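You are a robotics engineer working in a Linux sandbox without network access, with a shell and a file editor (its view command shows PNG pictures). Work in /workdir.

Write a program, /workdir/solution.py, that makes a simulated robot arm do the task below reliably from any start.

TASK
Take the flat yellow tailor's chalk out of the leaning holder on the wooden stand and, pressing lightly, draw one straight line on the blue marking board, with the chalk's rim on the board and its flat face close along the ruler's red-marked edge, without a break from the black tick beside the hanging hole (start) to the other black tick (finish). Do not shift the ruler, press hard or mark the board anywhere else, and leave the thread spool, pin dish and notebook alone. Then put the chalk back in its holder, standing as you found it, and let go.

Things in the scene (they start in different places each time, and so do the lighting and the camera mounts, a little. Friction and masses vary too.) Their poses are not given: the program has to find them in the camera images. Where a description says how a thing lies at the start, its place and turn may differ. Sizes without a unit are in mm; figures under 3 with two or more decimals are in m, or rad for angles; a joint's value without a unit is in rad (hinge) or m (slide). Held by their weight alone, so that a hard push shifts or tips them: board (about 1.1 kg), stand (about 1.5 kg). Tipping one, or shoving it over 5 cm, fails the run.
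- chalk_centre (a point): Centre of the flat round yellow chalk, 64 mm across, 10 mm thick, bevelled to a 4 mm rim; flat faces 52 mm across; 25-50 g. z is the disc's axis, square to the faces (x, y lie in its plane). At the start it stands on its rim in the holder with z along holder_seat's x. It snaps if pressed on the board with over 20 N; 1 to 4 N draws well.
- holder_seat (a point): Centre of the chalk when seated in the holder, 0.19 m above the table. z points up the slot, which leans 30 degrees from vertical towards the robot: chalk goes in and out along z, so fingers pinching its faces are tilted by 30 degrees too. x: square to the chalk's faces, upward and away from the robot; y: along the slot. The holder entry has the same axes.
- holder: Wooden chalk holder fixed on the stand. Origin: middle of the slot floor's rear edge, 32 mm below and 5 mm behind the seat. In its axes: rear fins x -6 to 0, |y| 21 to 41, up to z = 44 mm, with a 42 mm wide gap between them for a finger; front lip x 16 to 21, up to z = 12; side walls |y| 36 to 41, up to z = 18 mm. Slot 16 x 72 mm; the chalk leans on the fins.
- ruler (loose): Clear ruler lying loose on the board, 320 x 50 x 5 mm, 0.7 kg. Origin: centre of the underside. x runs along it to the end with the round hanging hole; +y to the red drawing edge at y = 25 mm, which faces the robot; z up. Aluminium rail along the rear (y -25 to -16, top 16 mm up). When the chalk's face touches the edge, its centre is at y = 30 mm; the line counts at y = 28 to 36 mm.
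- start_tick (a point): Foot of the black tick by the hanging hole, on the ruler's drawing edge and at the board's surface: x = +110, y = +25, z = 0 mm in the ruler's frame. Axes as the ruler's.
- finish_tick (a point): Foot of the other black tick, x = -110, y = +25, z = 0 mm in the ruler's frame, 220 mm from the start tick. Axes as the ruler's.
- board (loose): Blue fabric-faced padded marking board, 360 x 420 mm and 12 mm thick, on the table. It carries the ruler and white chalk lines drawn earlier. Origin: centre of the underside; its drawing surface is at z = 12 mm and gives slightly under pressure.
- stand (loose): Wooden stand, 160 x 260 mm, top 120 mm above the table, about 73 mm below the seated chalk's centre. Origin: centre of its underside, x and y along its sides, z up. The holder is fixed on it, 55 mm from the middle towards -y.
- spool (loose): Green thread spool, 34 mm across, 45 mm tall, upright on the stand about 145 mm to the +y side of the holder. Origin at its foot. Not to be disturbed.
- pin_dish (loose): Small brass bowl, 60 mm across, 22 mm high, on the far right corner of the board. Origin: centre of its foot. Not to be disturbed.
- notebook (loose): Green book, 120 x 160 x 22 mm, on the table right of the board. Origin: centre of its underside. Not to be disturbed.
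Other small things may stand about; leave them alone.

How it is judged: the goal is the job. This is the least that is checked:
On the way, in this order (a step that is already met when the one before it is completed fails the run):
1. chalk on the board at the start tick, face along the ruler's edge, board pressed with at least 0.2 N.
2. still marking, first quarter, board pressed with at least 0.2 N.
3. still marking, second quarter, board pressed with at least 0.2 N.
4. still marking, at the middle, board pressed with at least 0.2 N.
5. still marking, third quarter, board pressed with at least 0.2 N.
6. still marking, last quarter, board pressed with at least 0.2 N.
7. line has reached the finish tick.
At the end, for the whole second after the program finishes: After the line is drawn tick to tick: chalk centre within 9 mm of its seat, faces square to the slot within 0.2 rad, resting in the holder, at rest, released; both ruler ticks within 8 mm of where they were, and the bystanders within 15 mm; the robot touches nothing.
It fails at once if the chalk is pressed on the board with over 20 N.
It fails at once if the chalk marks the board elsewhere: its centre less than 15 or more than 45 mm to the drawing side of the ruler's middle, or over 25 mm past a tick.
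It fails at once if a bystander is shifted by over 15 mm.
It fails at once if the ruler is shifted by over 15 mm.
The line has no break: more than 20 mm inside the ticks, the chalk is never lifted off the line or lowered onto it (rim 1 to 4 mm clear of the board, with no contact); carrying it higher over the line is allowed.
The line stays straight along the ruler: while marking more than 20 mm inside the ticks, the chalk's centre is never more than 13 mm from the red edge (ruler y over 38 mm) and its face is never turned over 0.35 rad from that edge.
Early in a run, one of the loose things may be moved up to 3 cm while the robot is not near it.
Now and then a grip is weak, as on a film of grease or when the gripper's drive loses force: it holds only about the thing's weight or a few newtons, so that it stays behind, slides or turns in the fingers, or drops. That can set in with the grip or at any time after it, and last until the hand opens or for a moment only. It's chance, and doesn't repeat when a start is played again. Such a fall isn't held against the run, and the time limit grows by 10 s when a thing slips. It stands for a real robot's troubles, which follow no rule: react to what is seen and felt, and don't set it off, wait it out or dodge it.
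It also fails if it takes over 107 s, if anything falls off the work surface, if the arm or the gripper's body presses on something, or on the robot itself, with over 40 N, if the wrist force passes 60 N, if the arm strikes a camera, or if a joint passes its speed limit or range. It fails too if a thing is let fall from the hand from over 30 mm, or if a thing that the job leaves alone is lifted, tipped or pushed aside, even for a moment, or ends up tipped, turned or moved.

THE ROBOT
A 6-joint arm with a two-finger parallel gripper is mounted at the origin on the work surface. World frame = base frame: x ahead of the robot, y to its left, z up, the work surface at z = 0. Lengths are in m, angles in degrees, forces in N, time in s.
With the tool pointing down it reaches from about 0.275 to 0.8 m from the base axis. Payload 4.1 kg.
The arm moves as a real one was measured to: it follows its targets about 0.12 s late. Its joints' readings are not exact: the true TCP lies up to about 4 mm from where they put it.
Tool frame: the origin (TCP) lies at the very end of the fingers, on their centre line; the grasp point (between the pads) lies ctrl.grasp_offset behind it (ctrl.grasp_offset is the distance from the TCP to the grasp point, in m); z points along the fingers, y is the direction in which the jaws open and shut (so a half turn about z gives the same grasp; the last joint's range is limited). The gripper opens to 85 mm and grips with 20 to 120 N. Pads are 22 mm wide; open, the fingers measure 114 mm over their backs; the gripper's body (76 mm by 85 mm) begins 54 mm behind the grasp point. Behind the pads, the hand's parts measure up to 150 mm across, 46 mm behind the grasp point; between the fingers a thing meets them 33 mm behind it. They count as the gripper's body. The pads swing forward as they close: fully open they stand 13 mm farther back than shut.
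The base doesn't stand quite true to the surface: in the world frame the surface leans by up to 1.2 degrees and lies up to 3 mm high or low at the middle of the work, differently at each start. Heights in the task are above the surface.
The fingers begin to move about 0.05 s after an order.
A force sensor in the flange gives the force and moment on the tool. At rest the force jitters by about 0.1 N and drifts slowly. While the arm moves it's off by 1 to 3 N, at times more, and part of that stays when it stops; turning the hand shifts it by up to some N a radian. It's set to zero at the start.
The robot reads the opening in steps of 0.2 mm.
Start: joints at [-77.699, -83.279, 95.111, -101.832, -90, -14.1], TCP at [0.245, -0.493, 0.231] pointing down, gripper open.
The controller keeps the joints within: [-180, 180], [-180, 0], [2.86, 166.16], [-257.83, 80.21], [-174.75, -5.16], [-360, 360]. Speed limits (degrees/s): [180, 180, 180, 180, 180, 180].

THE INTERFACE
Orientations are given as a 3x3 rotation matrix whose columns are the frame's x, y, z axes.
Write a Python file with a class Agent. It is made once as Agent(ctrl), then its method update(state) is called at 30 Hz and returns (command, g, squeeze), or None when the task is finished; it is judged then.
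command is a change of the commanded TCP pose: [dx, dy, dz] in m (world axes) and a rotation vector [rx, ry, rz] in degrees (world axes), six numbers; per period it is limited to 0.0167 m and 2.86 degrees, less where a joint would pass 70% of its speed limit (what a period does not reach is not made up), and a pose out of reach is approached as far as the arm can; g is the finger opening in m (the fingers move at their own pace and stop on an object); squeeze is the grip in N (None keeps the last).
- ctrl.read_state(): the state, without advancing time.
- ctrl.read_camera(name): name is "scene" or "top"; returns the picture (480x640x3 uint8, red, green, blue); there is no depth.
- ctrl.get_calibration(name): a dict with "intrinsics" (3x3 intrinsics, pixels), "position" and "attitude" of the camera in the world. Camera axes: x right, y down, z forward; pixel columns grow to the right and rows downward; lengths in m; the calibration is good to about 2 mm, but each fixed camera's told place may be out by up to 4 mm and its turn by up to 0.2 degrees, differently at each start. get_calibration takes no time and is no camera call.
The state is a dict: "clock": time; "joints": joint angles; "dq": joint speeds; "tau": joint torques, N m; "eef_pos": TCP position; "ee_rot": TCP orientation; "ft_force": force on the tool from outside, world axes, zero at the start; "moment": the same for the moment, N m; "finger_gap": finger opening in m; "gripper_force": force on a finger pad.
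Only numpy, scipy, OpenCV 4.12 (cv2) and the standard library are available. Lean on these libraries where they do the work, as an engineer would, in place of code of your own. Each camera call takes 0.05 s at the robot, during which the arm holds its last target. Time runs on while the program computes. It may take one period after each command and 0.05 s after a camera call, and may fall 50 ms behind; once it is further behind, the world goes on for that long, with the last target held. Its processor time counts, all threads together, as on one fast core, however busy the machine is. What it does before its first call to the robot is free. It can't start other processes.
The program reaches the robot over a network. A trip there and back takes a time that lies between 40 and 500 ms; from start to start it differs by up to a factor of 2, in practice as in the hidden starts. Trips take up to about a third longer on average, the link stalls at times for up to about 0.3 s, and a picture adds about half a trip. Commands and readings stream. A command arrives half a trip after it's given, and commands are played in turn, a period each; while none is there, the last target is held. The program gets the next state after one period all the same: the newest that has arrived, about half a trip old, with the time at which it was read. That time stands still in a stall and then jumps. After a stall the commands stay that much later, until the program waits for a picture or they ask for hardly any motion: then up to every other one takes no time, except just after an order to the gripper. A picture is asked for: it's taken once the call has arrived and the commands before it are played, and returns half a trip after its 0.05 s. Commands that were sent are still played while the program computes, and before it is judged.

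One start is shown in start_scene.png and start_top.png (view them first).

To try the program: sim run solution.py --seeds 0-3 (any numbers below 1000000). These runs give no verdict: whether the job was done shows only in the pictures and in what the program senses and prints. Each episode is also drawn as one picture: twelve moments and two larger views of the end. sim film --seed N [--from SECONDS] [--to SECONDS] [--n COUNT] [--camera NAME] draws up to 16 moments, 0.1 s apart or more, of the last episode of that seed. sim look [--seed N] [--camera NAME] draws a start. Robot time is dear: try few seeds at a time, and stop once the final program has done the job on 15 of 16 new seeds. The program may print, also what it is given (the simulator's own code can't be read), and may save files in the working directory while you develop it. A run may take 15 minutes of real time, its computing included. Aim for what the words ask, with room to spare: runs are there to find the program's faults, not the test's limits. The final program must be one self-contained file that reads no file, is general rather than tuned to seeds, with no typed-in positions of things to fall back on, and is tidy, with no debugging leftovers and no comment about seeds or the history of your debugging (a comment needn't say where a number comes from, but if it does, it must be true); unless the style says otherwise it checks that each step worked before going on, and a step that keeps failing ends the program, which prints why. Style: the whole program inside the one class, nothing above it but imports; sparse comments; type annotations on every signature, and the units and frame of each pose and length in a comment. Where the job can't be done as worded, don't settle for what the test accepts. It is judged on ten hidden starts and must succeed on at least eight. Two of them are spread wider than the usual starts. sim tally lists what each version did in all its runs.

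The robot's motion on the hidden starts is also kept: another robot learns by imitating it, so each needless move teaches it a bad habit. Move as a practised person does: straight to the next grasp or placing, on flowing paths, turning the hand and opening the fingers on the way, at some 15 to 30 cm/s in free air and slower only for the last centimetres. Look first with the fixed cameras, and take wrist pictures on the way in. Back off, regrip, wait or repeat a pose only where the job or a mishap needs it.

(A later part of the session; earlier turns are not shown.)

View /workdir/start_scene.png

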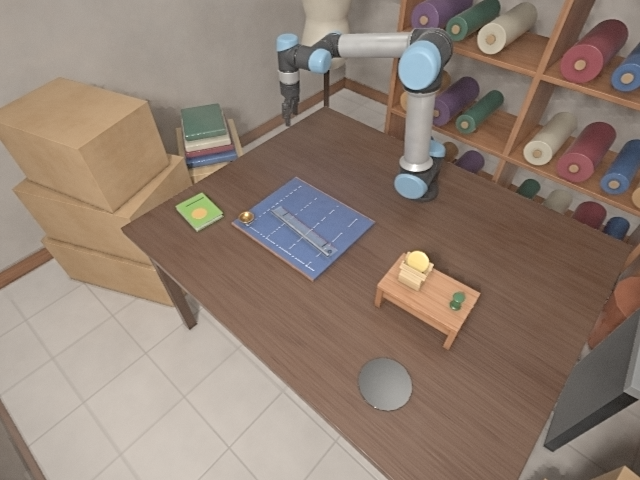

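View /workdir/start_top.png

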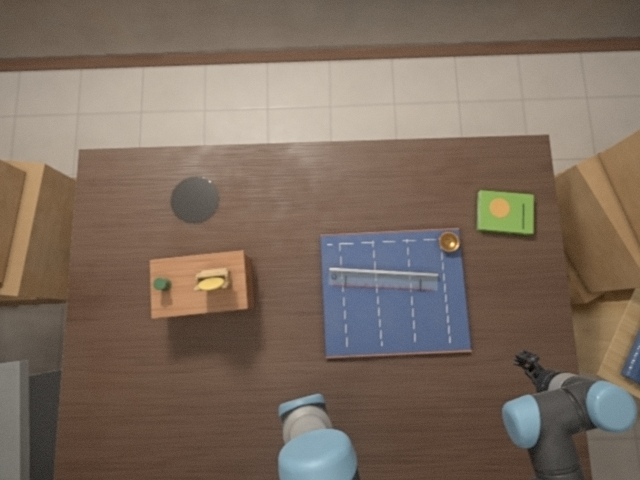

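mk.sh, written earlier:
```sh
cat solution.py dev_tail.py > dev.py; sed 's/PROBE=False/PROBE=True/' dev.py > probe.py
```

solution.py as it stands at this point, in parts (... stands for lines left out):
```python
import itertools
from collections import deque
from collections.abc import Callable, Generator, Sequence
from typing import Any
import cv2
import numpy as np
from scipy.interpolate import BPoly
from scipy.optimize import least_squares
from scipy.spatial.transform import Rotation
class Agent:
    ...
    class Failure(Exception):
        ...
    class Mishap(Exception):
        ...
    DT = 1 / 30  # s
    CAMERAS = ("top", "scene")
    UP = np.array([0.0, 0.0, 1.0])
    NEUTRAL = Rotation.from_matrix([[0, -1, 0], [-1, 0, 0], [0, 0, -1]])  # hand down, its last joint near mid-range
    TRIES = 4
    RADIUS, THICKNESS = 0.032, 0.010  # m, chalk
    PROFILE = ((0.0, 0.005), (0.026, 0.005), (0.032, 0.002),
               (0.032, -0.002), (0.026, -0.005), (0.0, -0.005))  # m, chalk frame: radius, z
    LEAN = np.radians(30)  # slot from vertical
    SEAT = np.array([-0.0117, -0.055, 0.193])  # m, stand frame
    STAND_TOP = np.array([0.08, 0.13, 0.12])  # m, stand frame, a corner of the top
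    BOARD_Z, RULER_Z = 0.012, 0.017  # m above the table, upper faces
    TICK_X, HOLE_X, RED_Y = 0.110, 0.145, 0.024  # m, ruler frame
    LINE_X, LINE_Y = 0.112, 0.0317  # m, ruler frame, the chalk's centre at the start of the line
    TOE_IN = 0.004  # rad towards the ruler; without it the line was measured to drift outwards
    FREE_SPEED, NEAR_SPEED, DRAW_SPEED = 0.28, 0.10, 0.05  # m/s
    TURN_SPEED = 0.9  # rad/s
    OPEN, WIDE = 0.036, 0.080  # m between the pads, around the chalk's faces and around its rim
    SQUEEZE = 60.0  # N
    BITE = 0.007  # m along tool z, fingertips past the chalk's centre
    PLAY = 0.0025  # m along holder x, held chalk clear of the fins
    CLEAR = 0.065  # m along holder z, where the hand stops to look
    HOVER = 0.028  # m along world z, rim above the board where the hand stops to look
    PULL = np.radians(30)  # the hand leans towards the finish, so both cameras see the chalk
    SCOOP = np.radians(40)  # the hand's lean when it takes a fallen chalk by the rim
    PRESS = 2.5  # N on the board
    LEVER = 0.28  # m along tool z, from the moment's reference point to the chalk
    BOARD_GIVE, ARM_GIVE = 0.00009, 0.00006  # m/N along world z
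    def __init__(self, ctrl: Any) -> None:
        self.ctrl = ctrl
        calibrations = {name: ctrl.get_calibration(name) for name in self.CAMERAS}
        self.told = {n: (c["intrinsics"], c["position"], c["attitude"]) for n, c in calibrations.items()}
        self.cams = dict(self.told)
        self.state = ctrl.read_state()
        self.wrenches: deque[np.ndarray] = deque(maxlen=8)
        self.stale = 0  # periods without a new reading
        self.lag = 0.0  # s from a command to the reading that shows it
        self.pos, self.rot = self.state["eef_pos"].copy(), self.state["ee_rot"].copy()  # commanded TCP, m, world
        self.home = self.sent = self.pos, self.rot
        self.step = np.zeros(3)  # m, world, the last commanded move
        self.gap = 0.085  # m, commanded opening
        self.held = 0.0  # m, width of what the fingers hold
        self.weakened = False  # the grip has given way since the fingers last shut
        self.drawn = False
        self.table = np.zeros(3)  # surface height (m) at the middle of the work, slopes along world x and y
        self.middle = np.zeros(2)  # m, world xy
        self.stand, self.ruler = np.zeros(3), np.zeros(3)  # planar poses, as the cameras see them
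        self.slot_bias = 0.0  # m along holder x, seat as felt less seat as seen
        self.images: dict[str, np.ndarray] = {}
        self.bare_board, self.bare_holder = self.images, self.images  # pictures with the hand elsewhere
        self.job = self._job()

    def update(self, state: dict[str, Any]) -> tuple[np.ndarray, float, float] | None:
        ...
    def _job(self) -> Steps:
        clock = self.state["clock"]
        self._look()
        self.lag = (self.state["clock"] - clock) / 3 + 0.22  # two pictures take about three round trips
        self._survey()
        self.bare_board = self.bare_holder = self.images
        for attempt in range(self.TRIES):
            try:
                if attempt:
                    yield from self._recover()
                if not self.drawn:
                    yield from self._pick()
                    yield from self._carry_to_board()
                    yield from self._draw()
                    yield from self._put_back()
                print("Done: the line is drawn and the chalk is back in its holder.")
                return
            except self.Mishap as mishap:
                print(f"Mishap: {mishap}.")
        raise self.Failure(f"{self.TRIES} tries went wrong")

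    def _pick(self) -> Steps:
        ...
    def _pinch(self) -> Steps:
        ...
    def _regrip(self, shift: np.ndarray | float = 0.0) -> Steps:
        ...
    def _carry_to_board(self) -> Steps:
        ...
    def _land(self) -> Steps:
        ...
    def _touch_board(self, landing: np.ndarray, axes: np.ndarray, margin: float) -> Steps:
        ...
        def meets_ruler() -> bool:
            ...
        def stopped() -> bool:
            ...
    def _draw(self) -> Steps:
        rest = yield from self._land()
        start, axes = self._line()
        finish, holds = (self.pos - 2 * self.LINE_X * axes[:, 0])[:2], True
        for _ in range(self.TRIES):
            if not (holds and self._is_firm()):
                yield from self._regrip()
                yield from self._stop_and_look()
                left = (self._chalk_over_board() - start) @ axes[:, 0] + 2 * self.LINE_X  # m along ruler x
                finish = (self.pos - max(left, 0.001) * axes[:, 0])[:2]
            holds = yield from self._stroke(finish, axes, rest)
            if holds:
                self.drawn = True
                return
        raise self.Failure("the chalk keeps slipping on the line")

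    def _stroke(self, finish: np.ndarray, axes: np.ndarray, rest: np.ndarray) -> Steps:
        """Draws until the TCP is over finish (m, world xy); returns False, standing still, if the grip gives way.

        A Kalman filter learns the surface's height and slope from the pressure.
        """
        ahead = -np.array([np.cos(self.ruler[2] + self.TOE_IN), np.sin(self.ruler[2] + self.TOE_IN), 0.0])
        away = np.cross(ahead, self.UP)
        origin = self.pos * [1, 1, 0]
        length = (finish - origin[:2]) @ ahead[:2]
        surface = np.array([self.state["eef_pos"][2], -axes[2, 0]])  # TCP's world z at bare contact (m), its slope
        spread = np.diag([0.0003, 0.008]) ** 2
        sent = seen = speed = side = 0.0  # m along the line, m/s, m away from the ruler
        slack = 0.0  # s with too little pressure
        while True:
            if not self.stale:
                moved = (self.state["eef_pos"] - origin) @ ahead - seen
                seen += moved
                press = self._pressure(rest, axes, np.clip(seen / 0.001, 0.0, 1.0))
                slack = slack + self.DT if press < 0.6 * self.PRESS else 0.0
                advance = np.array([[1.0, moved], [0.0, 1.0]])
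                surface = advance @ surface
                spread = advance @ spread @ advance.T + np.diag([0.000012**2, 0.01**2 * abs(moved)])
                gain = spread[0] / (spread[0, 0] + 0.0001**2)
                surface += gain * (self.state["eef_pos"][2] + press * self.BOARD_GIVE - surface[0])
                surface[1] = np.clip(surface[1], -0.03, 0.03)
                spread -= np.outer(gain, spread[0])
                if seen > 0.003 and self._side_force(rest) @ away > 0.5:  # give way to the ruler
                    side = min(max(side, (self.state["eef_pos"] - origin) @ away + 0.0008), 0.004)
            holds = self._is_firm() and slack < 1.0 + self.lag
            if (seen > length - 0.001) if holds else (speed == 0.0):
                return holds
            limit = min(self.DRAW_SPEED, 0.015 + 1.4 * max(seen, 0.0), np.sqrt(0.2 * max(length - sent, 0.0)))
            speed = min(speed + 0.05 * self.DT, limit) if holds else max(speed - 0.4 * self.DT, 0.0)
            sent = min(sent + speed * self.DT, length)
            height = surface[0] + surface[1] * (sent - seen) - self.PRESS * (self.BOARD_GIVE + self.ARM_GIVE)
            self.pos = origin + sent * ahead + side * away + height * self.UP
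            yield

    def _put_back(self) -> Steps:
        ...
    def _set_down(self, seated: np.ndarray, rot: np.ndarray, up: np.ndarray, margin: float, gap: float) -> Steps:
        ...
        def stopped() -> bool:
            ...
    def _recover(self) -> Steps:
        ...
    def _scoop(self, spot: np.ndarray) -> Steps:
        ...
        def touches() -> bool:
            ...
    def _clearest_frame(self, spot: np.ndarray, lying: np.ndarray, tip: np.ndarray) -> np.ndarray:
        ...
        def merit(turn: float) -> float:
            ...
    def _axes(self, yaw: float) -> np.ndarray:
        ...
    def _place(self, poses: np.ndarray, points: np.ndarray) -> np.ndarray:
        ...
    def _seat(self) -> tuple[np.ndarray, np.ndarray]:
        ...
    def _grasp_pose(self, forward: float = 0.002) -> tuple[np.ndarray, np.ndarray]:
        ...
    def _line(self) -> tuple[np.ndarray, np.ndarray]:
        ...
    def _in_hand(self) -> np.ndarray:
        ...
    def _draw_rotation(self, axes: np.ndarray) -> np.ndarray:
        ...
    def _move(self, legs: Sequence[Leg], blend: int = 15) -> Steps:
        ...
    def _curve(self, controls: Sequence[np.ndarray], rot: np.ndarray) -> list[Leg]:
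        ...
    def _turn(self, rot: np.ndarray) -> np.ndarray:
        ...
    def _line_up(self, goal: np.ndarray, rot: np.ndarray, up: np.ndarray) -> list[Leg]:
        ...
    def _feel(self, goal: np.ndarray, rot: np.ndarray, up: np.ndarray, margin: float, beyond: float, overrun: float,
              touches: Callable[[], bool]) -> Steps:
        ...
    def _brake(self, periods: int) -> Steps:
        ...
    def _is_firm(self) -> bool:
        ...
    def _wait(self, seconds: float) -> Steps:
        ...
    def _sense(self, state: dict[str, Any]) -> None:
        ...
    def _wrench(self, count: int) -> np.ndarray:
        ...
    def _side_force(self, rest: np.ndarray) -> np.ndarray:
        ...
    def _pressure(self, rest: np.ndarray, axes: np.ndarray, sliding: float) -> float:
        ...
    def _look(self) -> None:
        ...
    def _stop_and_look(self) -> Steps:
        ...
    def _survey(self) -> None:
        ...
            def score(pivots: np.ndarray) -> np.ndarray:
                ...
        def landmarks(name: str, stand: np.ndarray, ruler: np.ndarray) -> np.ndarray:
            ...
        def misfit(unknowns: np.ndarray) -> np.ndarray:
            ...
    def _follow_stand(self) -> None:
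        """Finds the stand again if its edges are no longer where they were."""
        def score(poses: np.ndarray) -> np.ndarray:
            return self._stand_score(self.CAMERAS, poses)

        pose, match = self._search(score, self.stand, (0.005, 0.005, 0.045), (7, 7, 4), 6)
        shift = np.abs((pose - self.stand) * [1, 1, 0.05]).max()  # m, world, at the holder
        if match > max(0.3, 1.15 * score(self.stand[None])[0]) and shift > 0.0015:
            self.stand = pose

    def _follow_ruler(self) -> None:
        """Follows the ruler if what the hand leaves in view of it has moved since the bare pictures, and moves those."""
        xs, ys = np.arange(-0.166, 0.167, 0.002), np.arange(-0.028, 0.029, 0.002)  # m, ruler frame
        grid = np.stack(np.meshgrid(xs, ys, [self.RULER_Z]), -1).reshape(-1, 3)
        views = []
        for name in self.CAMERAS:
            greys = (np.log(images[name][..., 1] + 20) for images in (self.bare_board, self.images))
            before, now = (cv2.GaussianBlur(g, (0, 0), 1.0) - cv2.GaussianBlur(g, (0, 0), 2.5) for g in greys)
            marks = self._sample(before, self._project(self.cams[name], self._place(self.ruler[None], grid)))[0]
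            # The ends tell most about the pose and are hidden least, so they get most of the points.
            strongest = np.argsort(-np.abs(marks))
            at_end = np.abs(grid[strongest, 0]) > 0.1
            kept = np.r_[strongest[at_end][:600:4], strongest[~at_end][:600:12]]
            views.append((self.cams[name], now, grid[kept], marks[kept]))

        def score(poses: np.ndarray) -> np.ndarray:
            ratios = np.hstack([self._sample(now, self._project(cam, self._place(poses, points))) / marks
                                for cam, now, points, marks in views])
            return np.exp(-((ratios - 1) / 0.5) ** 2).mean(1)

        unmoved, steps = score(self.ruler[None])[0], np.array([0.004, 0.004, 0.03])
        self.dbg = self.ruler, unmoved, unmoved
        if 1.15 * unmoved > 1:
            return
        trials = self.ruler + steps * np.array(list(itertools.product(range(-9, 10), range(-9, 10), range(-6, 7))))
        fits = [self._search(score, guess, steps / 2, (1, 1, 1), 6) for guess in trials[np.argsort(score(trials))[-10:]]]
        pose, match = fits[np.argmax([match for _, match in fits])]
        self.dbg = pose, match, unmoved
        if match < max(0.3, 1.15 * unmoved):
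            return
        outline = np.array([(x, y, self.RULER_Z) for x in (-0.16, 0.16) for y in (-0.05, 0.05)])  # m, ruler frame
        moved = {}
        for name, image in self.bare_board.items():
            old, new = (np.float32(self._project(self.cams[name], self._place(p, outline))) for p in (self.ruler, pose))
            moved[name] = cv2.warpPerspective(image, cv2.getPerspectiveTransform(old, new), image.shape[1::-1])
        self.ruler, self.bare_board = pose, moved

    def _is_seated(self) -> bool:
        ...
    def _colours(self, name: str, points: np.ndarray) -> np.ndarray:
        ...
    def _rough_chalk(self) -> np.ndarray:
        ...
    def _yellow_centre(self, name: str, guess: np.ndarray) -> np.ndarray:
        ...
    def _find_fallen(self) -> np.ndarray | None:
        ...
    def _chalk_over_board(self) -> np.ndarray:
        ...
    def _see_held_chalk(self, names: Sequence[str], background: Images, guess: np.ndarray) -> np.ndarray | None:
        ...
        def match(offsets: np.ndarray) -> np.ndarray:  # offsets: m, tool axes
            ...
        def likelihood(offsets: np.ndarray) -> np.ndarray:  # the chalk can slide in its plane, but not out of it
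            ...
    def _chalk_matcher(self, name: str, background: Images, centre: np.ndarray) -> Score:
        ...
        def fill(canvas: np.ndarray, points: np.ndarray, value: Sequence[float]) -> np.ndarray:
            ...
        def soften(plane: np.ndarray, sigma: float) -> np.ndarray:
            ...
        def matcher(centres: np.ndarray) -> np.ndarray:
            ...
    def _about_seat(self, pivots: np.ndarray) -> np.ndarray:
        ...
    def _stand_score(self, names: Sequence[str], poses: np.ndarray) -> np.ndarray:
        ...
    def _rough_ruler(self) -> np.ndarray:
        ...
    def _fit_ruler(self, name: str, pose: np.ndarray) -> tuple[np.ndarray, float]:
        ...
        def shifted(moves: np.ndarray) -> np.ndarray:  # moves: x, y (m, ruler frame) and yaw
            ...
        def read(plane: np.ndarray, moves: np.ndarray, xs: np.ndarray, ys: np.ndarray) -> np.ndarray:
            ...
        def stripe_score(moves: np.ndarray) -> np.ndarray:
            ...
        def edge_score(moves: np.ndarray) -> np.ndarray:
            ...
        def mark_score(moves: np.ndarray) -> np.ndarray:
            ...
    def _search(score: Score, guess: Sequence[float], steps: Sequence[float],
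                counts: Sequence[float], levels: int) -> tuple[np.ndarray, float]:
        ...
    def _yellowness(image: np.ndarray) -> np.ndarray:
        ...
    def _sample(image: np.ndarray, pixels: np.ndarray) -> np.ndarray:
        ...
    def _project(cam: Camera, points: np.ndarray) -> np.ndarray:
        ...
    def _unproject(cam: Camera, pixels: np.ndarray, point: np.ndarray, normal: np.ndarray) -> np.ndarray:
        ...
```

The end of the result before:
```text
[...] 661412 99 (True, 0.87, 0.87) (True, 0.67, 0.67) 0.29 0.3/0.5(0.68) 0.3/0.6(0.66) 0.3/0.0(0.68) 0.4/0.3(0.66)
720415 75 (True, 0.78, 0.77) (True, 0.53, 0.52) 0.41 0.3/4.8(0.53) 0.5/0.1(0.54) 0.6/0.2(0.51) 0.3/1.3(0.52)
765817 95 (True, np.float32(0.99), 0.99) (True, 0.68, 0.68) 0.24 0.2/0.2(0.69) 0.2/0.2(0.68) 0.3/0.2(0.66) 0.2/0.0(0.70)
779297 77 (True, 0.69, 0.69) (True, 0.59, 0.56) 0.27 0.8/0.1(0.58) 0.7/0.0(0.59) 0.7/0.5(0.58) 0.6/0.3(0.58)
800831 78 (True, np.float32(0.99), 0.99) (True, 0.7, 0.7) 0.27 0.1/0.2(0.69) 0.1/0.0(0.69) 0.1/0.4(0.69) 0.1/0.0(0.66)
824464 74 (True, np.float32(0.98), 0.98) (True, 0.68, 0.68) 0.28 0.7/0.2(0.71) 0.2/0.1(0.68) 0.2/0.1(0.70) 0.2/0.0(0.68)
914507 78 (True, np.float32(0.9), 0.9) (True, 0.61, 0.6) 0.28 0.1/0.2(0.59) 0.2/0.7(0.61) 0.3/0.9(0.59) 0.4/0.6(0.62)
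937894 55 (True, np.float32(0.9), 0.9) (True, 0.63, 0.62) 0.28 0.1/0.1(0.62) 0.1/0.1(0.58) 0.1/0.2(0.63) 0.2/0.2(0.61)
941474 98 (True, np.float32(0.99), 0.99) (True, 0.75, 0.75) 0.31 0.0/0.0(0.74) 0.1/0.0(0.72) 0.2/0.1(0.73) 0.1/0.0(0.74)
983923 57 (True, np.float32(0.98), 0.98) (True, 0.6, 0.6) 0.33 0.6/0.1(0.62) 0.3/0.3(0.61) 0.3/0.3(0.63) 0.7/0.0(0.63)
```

```bash
cd /workdir && python3 - <<'E'
s=open('solution.py').read()
s=s.replace("        self.dbg = self.ruler, unmoved, unmoved\n","").replace("        self.dbg = pose, match, unmoved\n","")
s=s.replace("""        if 1.15 * unmoved > 1:
            return
""","""        if 1.15 * unmoved > 1:  # no other pose can be clearly better
            return
""")
s=s.replace("""        fits = [self._search(score, guess, steps / 2, (1, 1, 1), 6) for guess in trials[np.argsort(score(trials))[-10:]]]
""","""        guesses = trials[np.argsort(score(trials))[-10:]]
        fits = [self._search(score, guess, steps / 2, (1, 1, 1), 6) for guess in guesses]
""")
s=s.replace('''"""Follows the ruler if what the hand leaves in view of it has moved since the bare pictures, and moves those."""''','''"""Follows the ruler if the parts in view have moved since the bare pictures, and shifts those to match."""''')
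s=s.replace("np.array([0.004, 0.004, 0.03])\n","np.array([0.004, 0.004, 0.03])  # steps: planar pose\n")
open('solution.py','w').write(s)
E
awk 'length>120' solution.py; grep -n -e lambda -e dbg -e seed solution.py; rm sol_before_topk.bak; sh mk.sh; sim run probe.py --seeds 103,10 | grep -v -e 'drawn,' -e printed
```

```text
seed 103: ran (38.08 s, 0.42 s of it while the program computed)
  peaks (forces smoothed over 0.04 s; joint_speed as a share of its limit): {'wrist_N': 3.69, 'joint_speed': 0.31}
    id 937894
    lag 0.39 seat [527.  195.8 193.4] yaw 6.7 ruler [ 509.8 -239.1   55.4] table [ 0.6  7.3 -1.6]
    pinch shift -5.7 peak 0.2 N end 0.1
    in hand [-4.  -1.2 -8.4]
    feel t=10.6 True margin 3.5 err -2.1 mm, 5.4 s
    p0 y = 32.2
    stroke 5.7 s  N(M) 2.0..2.5 mean 2.4  Fz 1.9..4.1 mean 2.4 side -0.1..0.1 slope -0.0050 seen -0.0029
    p1 y = 32.3
    slip [-0.1 -0.  -2.6]
    feel t=32.7 False margin 2.0 err 1.6 mm, 2.2 s
    Done: the line is drawn and the chalk is back in its holder.
seed 10: ran (40.44 s, 0.46 s of it while the program computed)
  peaks (forces smoothed over 0.04 s; joint_speed as a share of its limit): {'wrist_N': 3.19, 'joint_speed': 0.34}
    id 409093
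    lag 0.46 seat [474.9 377.6 196.3] yaw -4.8 ruler [ 584.9 -273.9   44.6] table [ 0.5 -5.4  7.7]
    pinch shift -0.6 peak 0.3 N end 0.3
    in hand [  0.4   0.8 -11.5]
    feel t=12.7 True margin 3.5 err 2.1 mm, 3.6 s
    p0 y = 31.9
    stroke 5.9 s  N(M) 1.8..2.2 mean 2.0  Fz 1.8..3.6 mean 2.3 side -0.1..0.1 slope 0.0063 seen -0.0016
    p1 y = 31.9
    slip [-1.3 -0.  -0.4]
    feel t=34.3 False margin 2.0 err 1.7 mm, 2.6 s
    Done: the line is drawn and the chalk is back in its holder.
2 run
```

```bash
cd /workdir && python3 - <<'E'
s=open('solution.py').read()
def rep(a,b):
    global s
    assert s.count(a)==1,a
    s=s.replace(a,b)
rep("""        self.drawn = False
""","""        self.drawn = False
        self.pressures: list[float] = []  # N on the board along the line
""")
rep("""                slack = slack + self.DT if press < 0.6 * self.PRESS else 0.0
""","""                slack = slack + self.DT if press < 0.6 * self.PRESS else 0.0
                if seen > 0.002:
                    self.pressures.append(press)
""")
rep("""                self.drawn = True
""","""                self.drawn = True
                print(f"The line is drawn with {min(self.pressures):.1f} to {max(self.pressures):.1f} N.")
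""")
rep('print("Done: the line is drawn and the chalk is back in its holder.")','print("Done: the chalk is back in its holder.")')
rep("""shift > 0.0015:
""","""shift > 0.0015:
            print("The stand has moved.")
""")
rep("""        outline = np.array([(x, y, self.RULER_Z) for x in (-0.16""","""        print("The ruler has moved.")
        outline = np.array([(x, y, self.RULER_Z) for x in (-0.16""")
open('solution.py','w').write(s)
E
awk 'length>120' solution.py; sh mk.sh; sim run solution.py --seeds 200-203
```

```text
seed 200: ran (30.82 s, 0.32 s of it while the program computed)
  peaks (forces smoothed over 0.04 s; joint_speed as a share of its limit): {'wrist_N': 2.3, 'joint_speed': 0.34}
  printed:
    The line is drawn with 1.4 to 2.0 N.
    Done: the chalk is back in its holder.
seed 201: ran (28.74 s, 0.45 s of it while the program computed)
  peaks (forces smoothed over 0.04 s; joint_speed as a share of its limit): {'wrist_N': 3.28, 'joint_speed': 0.36}
  printed:
    The line is drawn with 1.7 to 2.9 N.
    Done: the chalk is back in its holder.
seed 202: ran (29.99 s, 0.24 s of it while the program computed)
  peaks (forces smoothed over 0.04 s; joint_speed as a share of its limit): {'wrist_N': 3.13, 'joint_speed': 0.33}
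  printed:
    The line is drawn with 2.0 to 2.8 N.
    Done: the chalk is back in its holder.
seed 203: ran (31.8 s, 0.68 s of it while the program computed)
  peaks (forces smoothed over 0.04 s; joint_speed as a share of its limit): {'wrist_N': 3.62, 'joint_speed': 0.44}
  printed:
    The line is drawn with 2.1 to 3.2 N.
    Done: the chalk is back in its holder.
seed 200 drawn, picture: /workdir/pics/film_72_200.png
seed 201 drawn, picture: /workdir/pics/film_72_201.png
seed 202 drawn, picture: /workdir/pics/film_72_202.png
seed 203 drawn, picture: /workdir/pics/film_72_203.png
4 run
```

View /workdir/pics/film_72_200.png

View /workdir/pics/film_72_201.png

View /workdir/pics/film_72_202.png

View /workdir/pics/film_72_203.png

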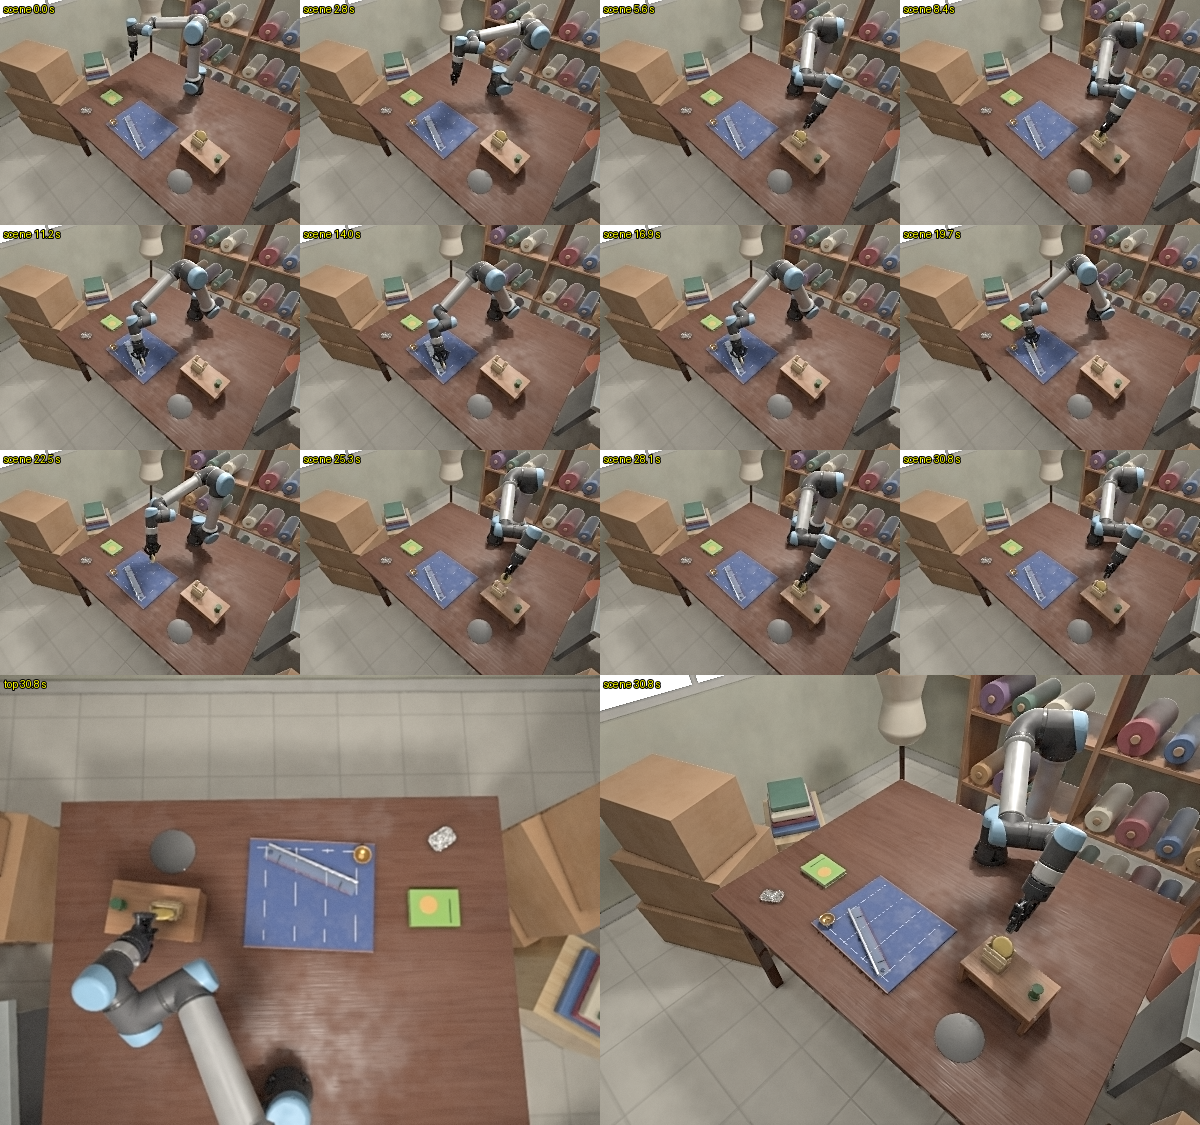

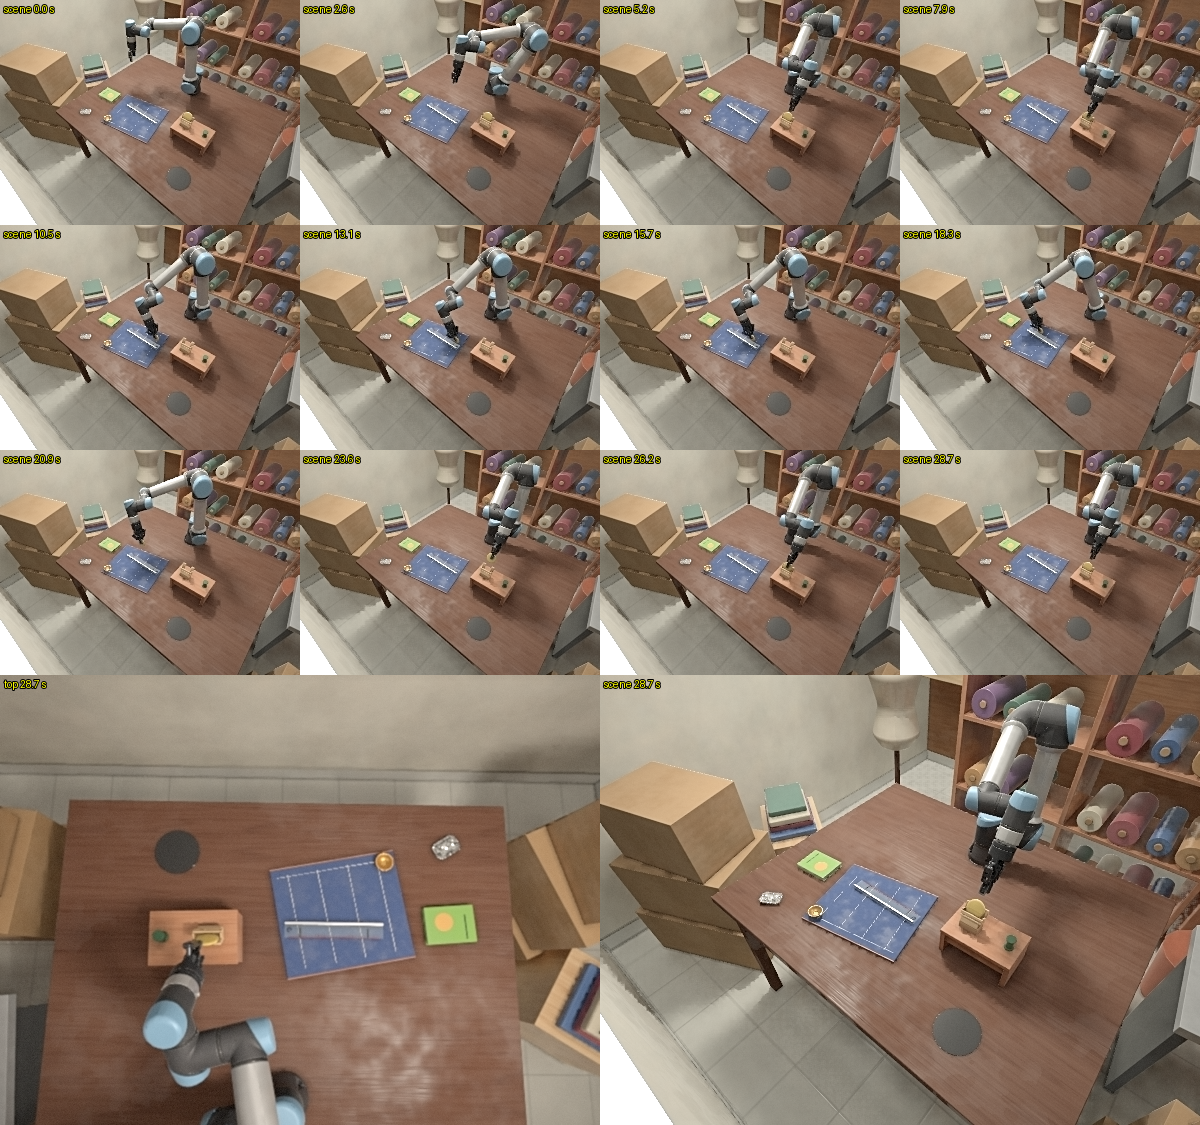

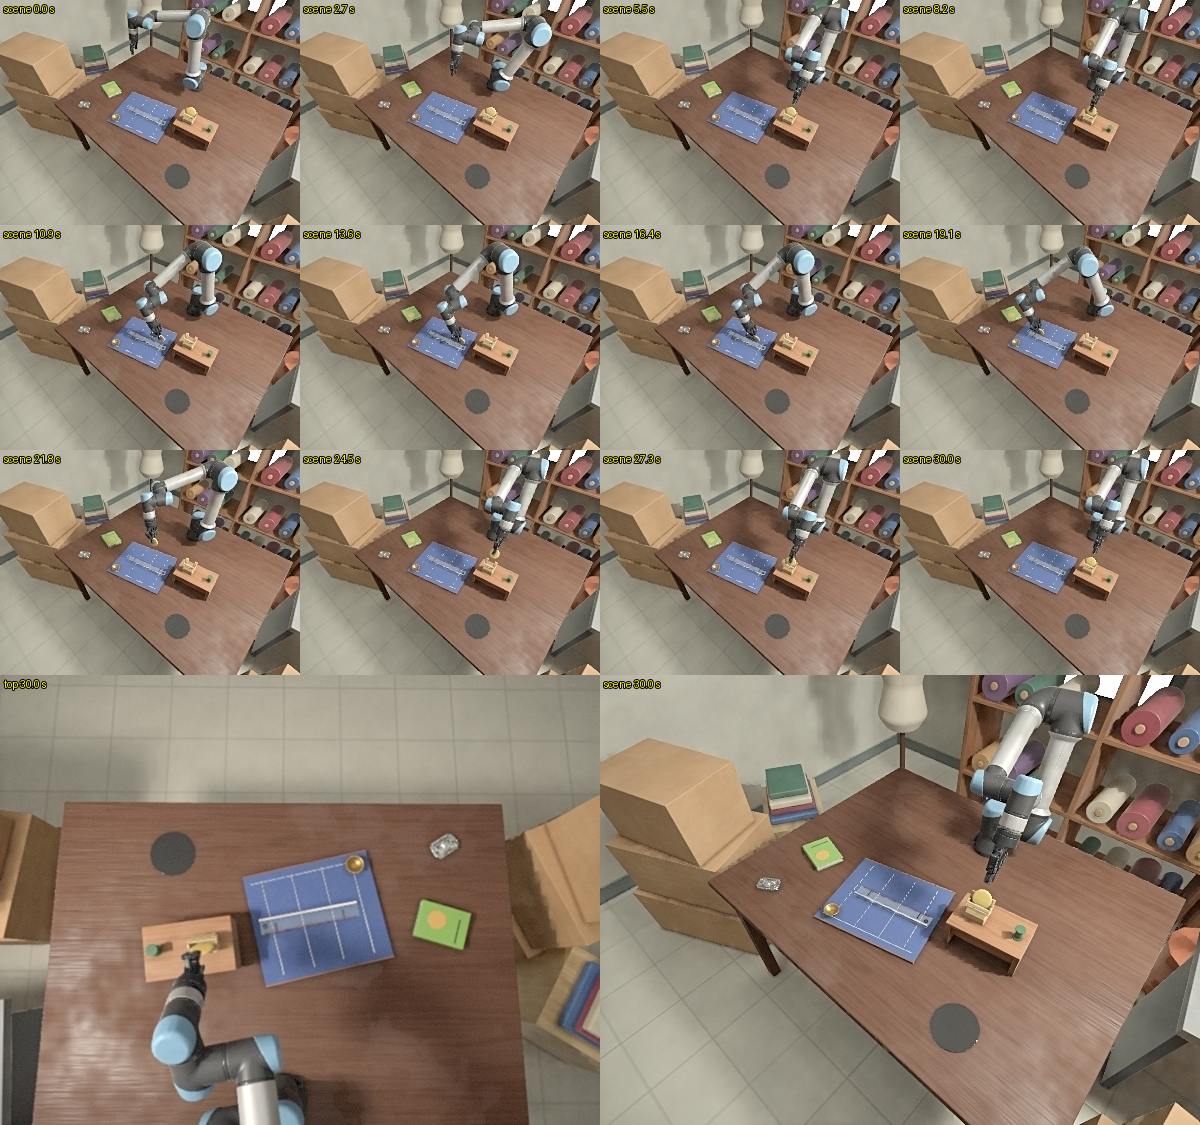

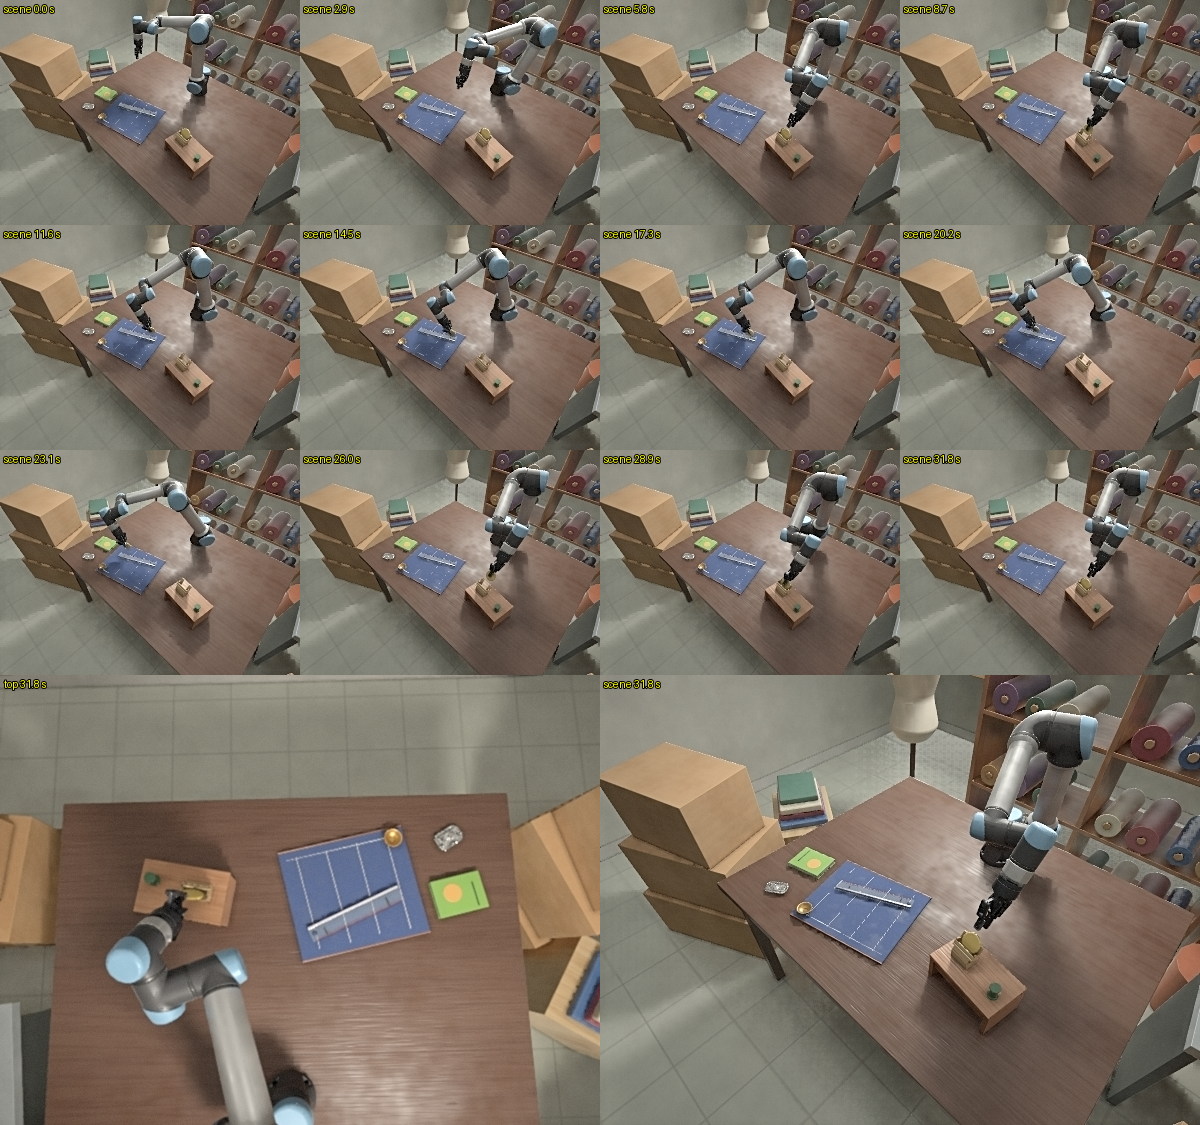

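```bash
cd /workdir && sim run solution.py --seeds 204-209
```

```text
seed 204: ran (27.92 s, 0.42 s of it while the program computed)
  peaks (forces smoothed over 0.04 s; joint_speed as a share of its limit): {'wrist_N': 2.74, 'joint_speed': 0.38}
  printed:
    The line is drawn with 2.0 to 2.7 N.
    Done: the chalk is back in its holder.
seed 205: ran (30.62 s, 0.26 s of it while the program computed)
  peaks (forces smoothed over 0.04 s; joint_speed as a share of its limit): {'wrist_N': 2.71, 'joint_speed': 0.35}
  printed:
    The line is drawn with 1.4 to 2.3 N.
    Done: the chalk is back in its holder.
seed 206: ran (29.7 s, 0.53 s of it while the program computed)
  peaks (forces smoothed over 0.04 s; joint_speed as a share of its limit): {'wrist_N': 3.2, 'joint_speed': 0.32}
  printed:
    The line is drawn with 2.1 to 3.1 N.
    Done: the chalk is back in its holder.
seed 207: ran (28.97 s, 0.55 s of it while the program computed)
  peaks (forces smoothed over 0.04 s; joint_speed as a share of its limit): {'wrist_N': 4.71, 'joint_speed': 0.33}
  printed:
    The line is drawn with 1.6 to 2.3 N.
    Done: the chalk is back in its holder.
seed 208: ran (28.21 s, 0.25 s of it while the program computed)
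  peaks (forces smoothed over 0.04 s; joint_speed as a share of its limit): {'wrist_N': 2.67, 'joint_speed': 0.28}
  printed:
    The line is drawn with 1.8 to 2.6 N.
    Done: the chalk is back in its holder.
seed 209: ran (30.28 s, 0.48 s of it while the program computed)
  peaks (forces smoothed over 0.04 s; joint_speed as a share of its limit): {'wrist_N': 3.87, 'joint_speed': 0.26}
  printed:
    The line is drawn with 2.2 to 2.9 N.
    Done: the chalk is back in its holder.
seed 204 drawn, picture: /workdir/pics/film_78_204.png
seed 205 drawn, picture: /workdir/pics/film_78_205.png
seed 206 drawn, picture: /workdir/pics/film_78_206.png
seed 207 drawn, picture: /workdir/pics/film_78_207.png
seed 208 drawn, picture: /workdir/pics/film_78_208.png
seed 209 drawn, picture: /workdir/pics/film_78_209.png
6 run
```

```bash
cd /workdir && sim run solution.py --seeds 210-215
```

```text
seed 210: ran (33.01 s, 0.38 s of it while the program computed)
  peaks (forces smoothed over 0.04 s; joint_speed as a share of its limit): {'wrist_N': 12.3, 'joint_speed': 0.29}
  printed:
    The line is drawn with 1.9 to 2.8 N.
    Done: the chalk is back in its holder.
seed 211: ran (31.63 s, 0.68 s of it while the program computed)
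  peaks (forces smoothed over 0.04 s; joint_speed as a share of its limit): {'wrist_N': 2.81, 'joint_speed': 0.34}
  printed:
    The line is drawn with 1.9 to 2.5 N.
    Done: the chalk is back in its holder.
seed 212: ran (31.79 s, 0.42 s of it while the program computed)
  peaks (forces smoothed over 0.04 s; joint_speed as a share of its limit): {'wrist_N': 3.4, 'joint_speed': 0.31}
  printed:
    The grip gave way: gripping again.
    The line is drawn with 2.3 to 3.1 N.
    Done: the chalk is back in its holder.
seed 213: ran (32.02 s, 0.26 s of it while the program computed)
  peaks (forces smoothed over 0.04 s; joint_speed as a share of its limit): {'wrist_N': 20.16, 'joint_speed': 0.29}
  printed:
    The line is drawn with 1.7 to 2.3 N.
    Done: the chalk is back in its holder.
seed 214: ran (28.92 s, 0.32 s of it while the program computed)
  peaks (forces smoothed over 0.04 s; joint_speed as a share of its limit): {'wrist_N': 3.11, 'joint_speed': 0.32}
  printed:
    The line is drawn with 2.0 to 2.8 N.
    Done: the chalk is back in its holder.
seed 215: ran (30.47 s, 0.43 s of it while the program computed)
  peaks (forces smoothed over 0.04 s; joint_speed as a share of its limit): {'wrist_N': 3.29, 'joint_speed': 0.33}
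  printed:
    The line is drawn with 2.1 to 3.0 N.
    Done: the chalk is back in its holder.
seed 210 drawn, picture: /workdir/pics/film_84_210.png
seed 211 drawn, picture: /workdir/pics/film_84_211.png
seed 212 drawn, picture: /workdir/pics/film_84_212.png
seed 213 drawn, picture: /workdir/pics/film_84_213.png
seed 214 drawn, picture: /workdir/pics/film_84_214.png
seed 215 drawn, picture: /workdir/pics/film_84_215.png
6 run
```

```bash
cd /workdir && sim run dev.py --seeds 210,213 | grep -v -e 'drawn,' -e printed; cat pl.py
```

```text
seed 210: ran (28.41 s, 0.3 s of it while the program computed)
  peaks (forces smoothed over 0.04 s; joint_speed as a share of its limit): {'wrist_N': 2.96, 'joint_speed': 0.29}
    id 048865
    lag 0.41 seat [541.4 195.3 191.2] yaw 12.7 ruler [ 632.1 -206.7   96.5] table [-0.9 -0.4 -5.1]
    pinch shift -1.1 peak 0.4 N end 0.1
    in hand [ -6.1  -1.6 -12.5]
    feel t=10.5 True margin 3.5 err 3.0 mm, 2.7 s
    stroke 5.8 s  N(M) 2.1..2.9 mean 2.5  Fz 1.9..3.3 mean 2.5 side -0.1..0.1 slope 0.0084 seen 0.0050
    The line is drawn with 1.8 to 2.8 N.
    slip [ 0.  -0.  -1.8]
    feel t=22.8 False margin 2.0 err 1.7 mm, 2.2 s
    Done: the chalk is back in its holder.
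seed 213: ran (27.56 s, 0.43 s of it while the program computed)
  peaks (forces smoothed over 0.04 s; joint_speed as a share of its limit): {'wrist_N': 2.86, 'joint_speed': 0.29}
    id 529550
    lag 0.45 seat [531.9 254.2 191.7] yaw 8.7 ruler [ 618.8 -184.2   84.6] table [-0.4  1.4 -3.5]
    pinch shift -0.5 peak 0.2 N end 0.0
    in hand [ -2.    0.8 -13.9]
    feel t=10.5 True margin 3.5 err 4.3 mm, 2.1 s
    stroke 5.7 s  N(M) 1.8..2.7 mean 2.3  Fz 1.9..3.2 mean 2.6 side -0.0..0.9 slope -0.0033 seen 0.0033
    The line is drawn with 1.6 to 2.6 N.
    slip [ 0.6  0.  -3.1]
    feel t=22.0 False margin 2.0 err 1.2 mm, 2.5 s
    Done: the chalk is back in its holder.
2 run
import pickle,sys,glob;from plot import *
d=pickle.load(open(sorted(glob.glob('runs/%s*'%sys.argv[1]))[-1],'rb'));L=d['log']
if len(sys.argv)>2: L=[l for l in L if float(sys.argv[2])<=l['clock']<=float(sys.argv[3])]
A=lambda k:np.array([l[k] for l in L])
plot(A('clock'),[('F',A('ft_force')),('M',A('moment')),('z',np.c_[A('eef_pos')[:,2],A('cmd')[:,2]]*1e3),('speed',np.r_[0,np.linalg.norm(np.diff(A('cmd'),axis=0),axis=1)*30]),('gap,gf',np.c_[A('finger_gap')*1e3,A('gripper_force'),A('g')*1e3])],A('tag'),'a.png')
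```

View /workdir/pics/film_84_213.png

View /workdir/pics/film_84_210.png

```bash
cd /workdir && cat force_tail.py; ls -t pics | head; sim tally | tail -30
```

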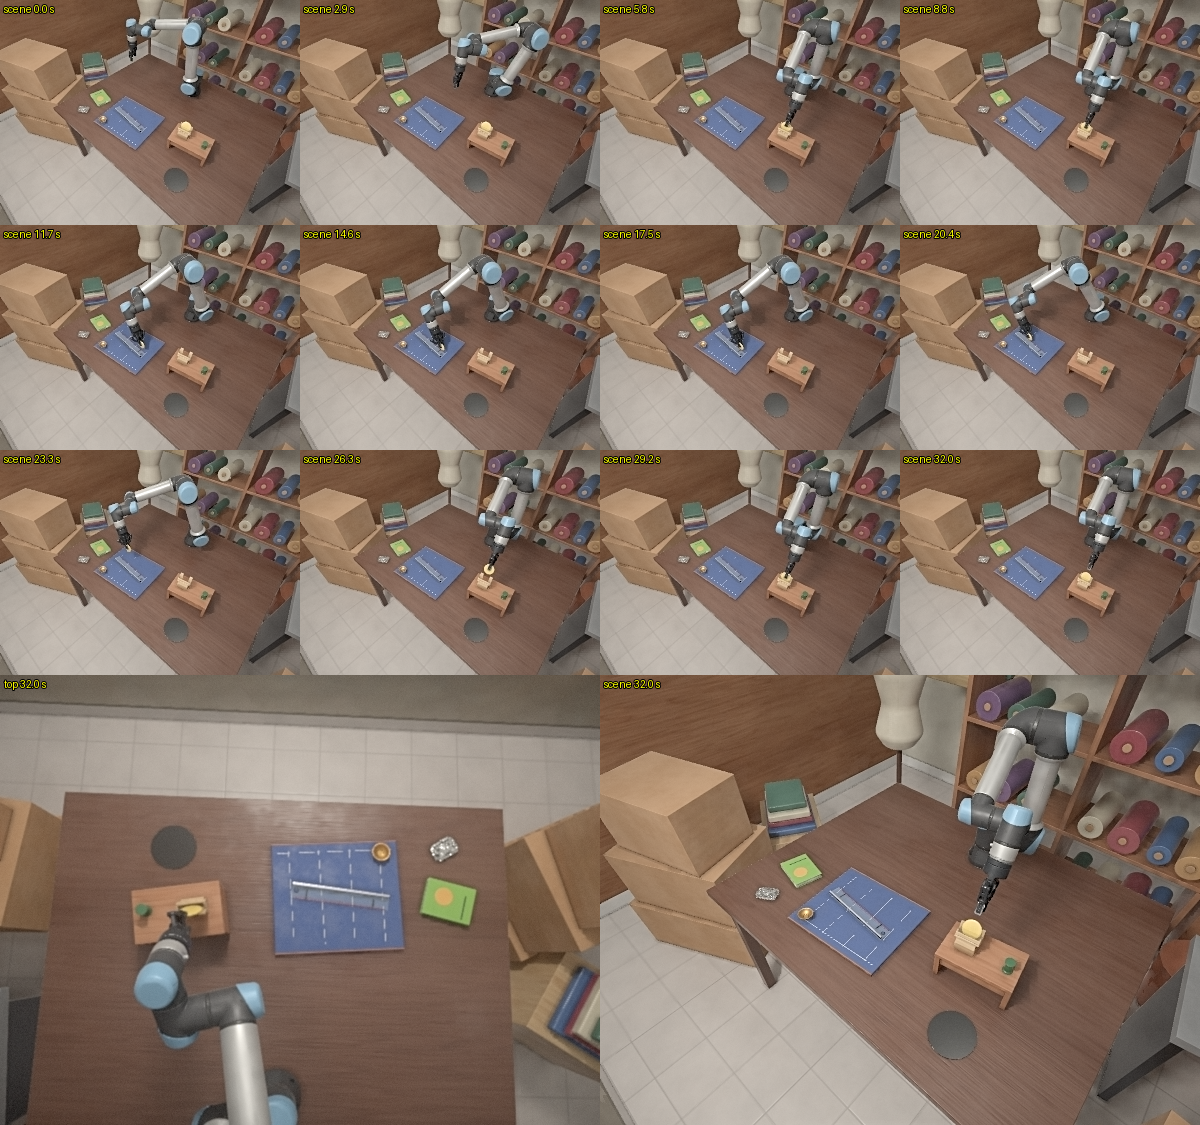

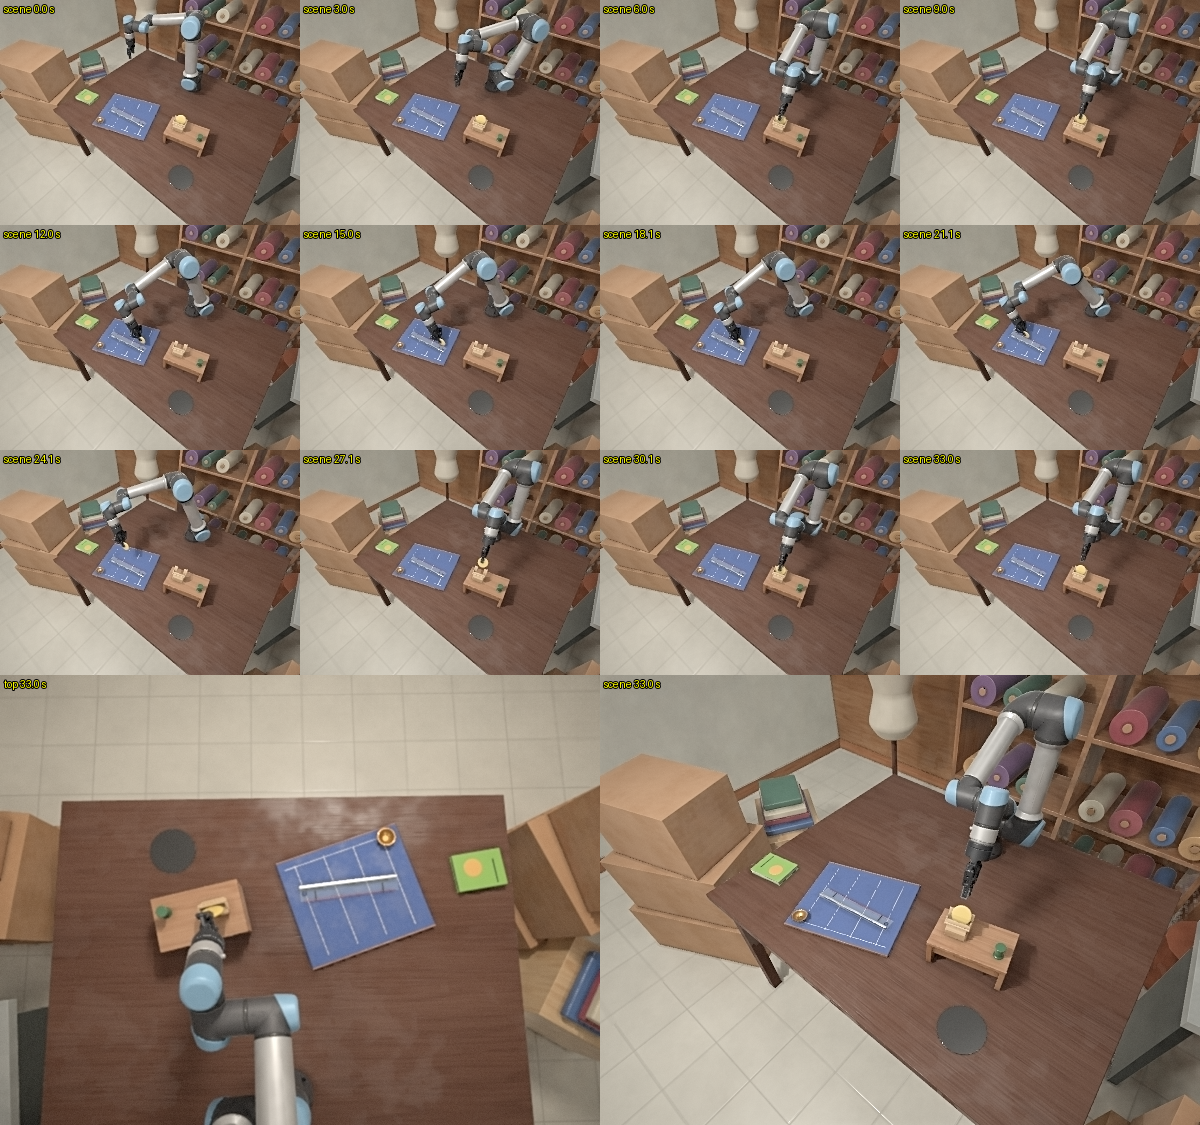

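```text

Dev=Agent
class Agent(Dev):
    def _survey(s):
        super()._survey(); s.LINE_Y={'072061':.030,'419521':.0275,'937894':.0305}[s.id]
        if s.id=='937894': s.TOE_IN=.022
    def _follow_stand(s):
        super()._follow_stand()
        p=s._fit_ruler(s.CAMERAS,s.images,s.ruler,2)[0]; print('ruler now',((p-s.ruler)*[1e3,1e3,110]).round(1))
film_86_213.png
film_86_210.png
film_84_215.png
film_84_214.png
film_84_213.png
film_84_212.png
film_84_211.png
film_84_210.png
film_78_209.png
film_78_208.png
versions 1-4: 20 runs
version 5, cal.py: 5 runs, on seeds 0-4; peak wrist force 60 N, highest fall 0 mm, largest shift of a thing to be left alone 8 mm
version 6, probe.py: 6 runs, on seeds 4-9; peak wrist force 12 N, highest fall 0 mm, largest shift of a thing to be left alone 1 mm
version 7, dev.py: 6 runs, on seeds 8,10-14; peak wrist force 22 N, highest fall 48 mm, largest shift of a thing to be left alone 4 mm
version 8, force.py: 6 runs, on seeds 0-5; peak wrist force 17 N, highest fall 153 mm, largest shift of a thing to be left alone 0 mm
version 9, force.py: 3 runs, on seeds 0-2; peak wrist force 22 N, highest fall 32 mm, largest shift of a thing to be left alone 2 mm
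version 10, dev.py: 8 runs, on seeds 100-107; peak wrist force 3 N, highest fall 0 mm, largest shift of a thing to be left alone 0 mm
version 11, force.py: 3 runs, on seeds 100,102,104; peak wrist force 12 N, highest fall 1 mm, largest shift of a thing to be left alone 1 mm
version 12, probe.py: 6 runs, on seeds 100-101,103,105,108-109; peak wrist force 4 N, highest fall 0 mm, largest shift of a thing to be left alone 0 mm
version 13, force.py: 3 runs, on seeds 100,103,108; peak wrist force 4 N, highest fall 0 mm, largest shift of a thing to be left alone 1 mm
version 14, probe.py: 2 runs, on seeds 10,103; peak wrist force 4 N, highest fall 0 mm, largest shift of a thing to be left alone 0 mm
version 15, solution.py as it stands: 16 runs, on seeds 200-215; peak wrist force 20 N, highest fall 0 mm, largest shift of a thing to be left alone 2 mm
version 16, dev.py: 2 runs, on seeds 210,213; peak wrist force 3 N, highest fall 0 mm, largest shift of a thing to be left alone 0 mm
```

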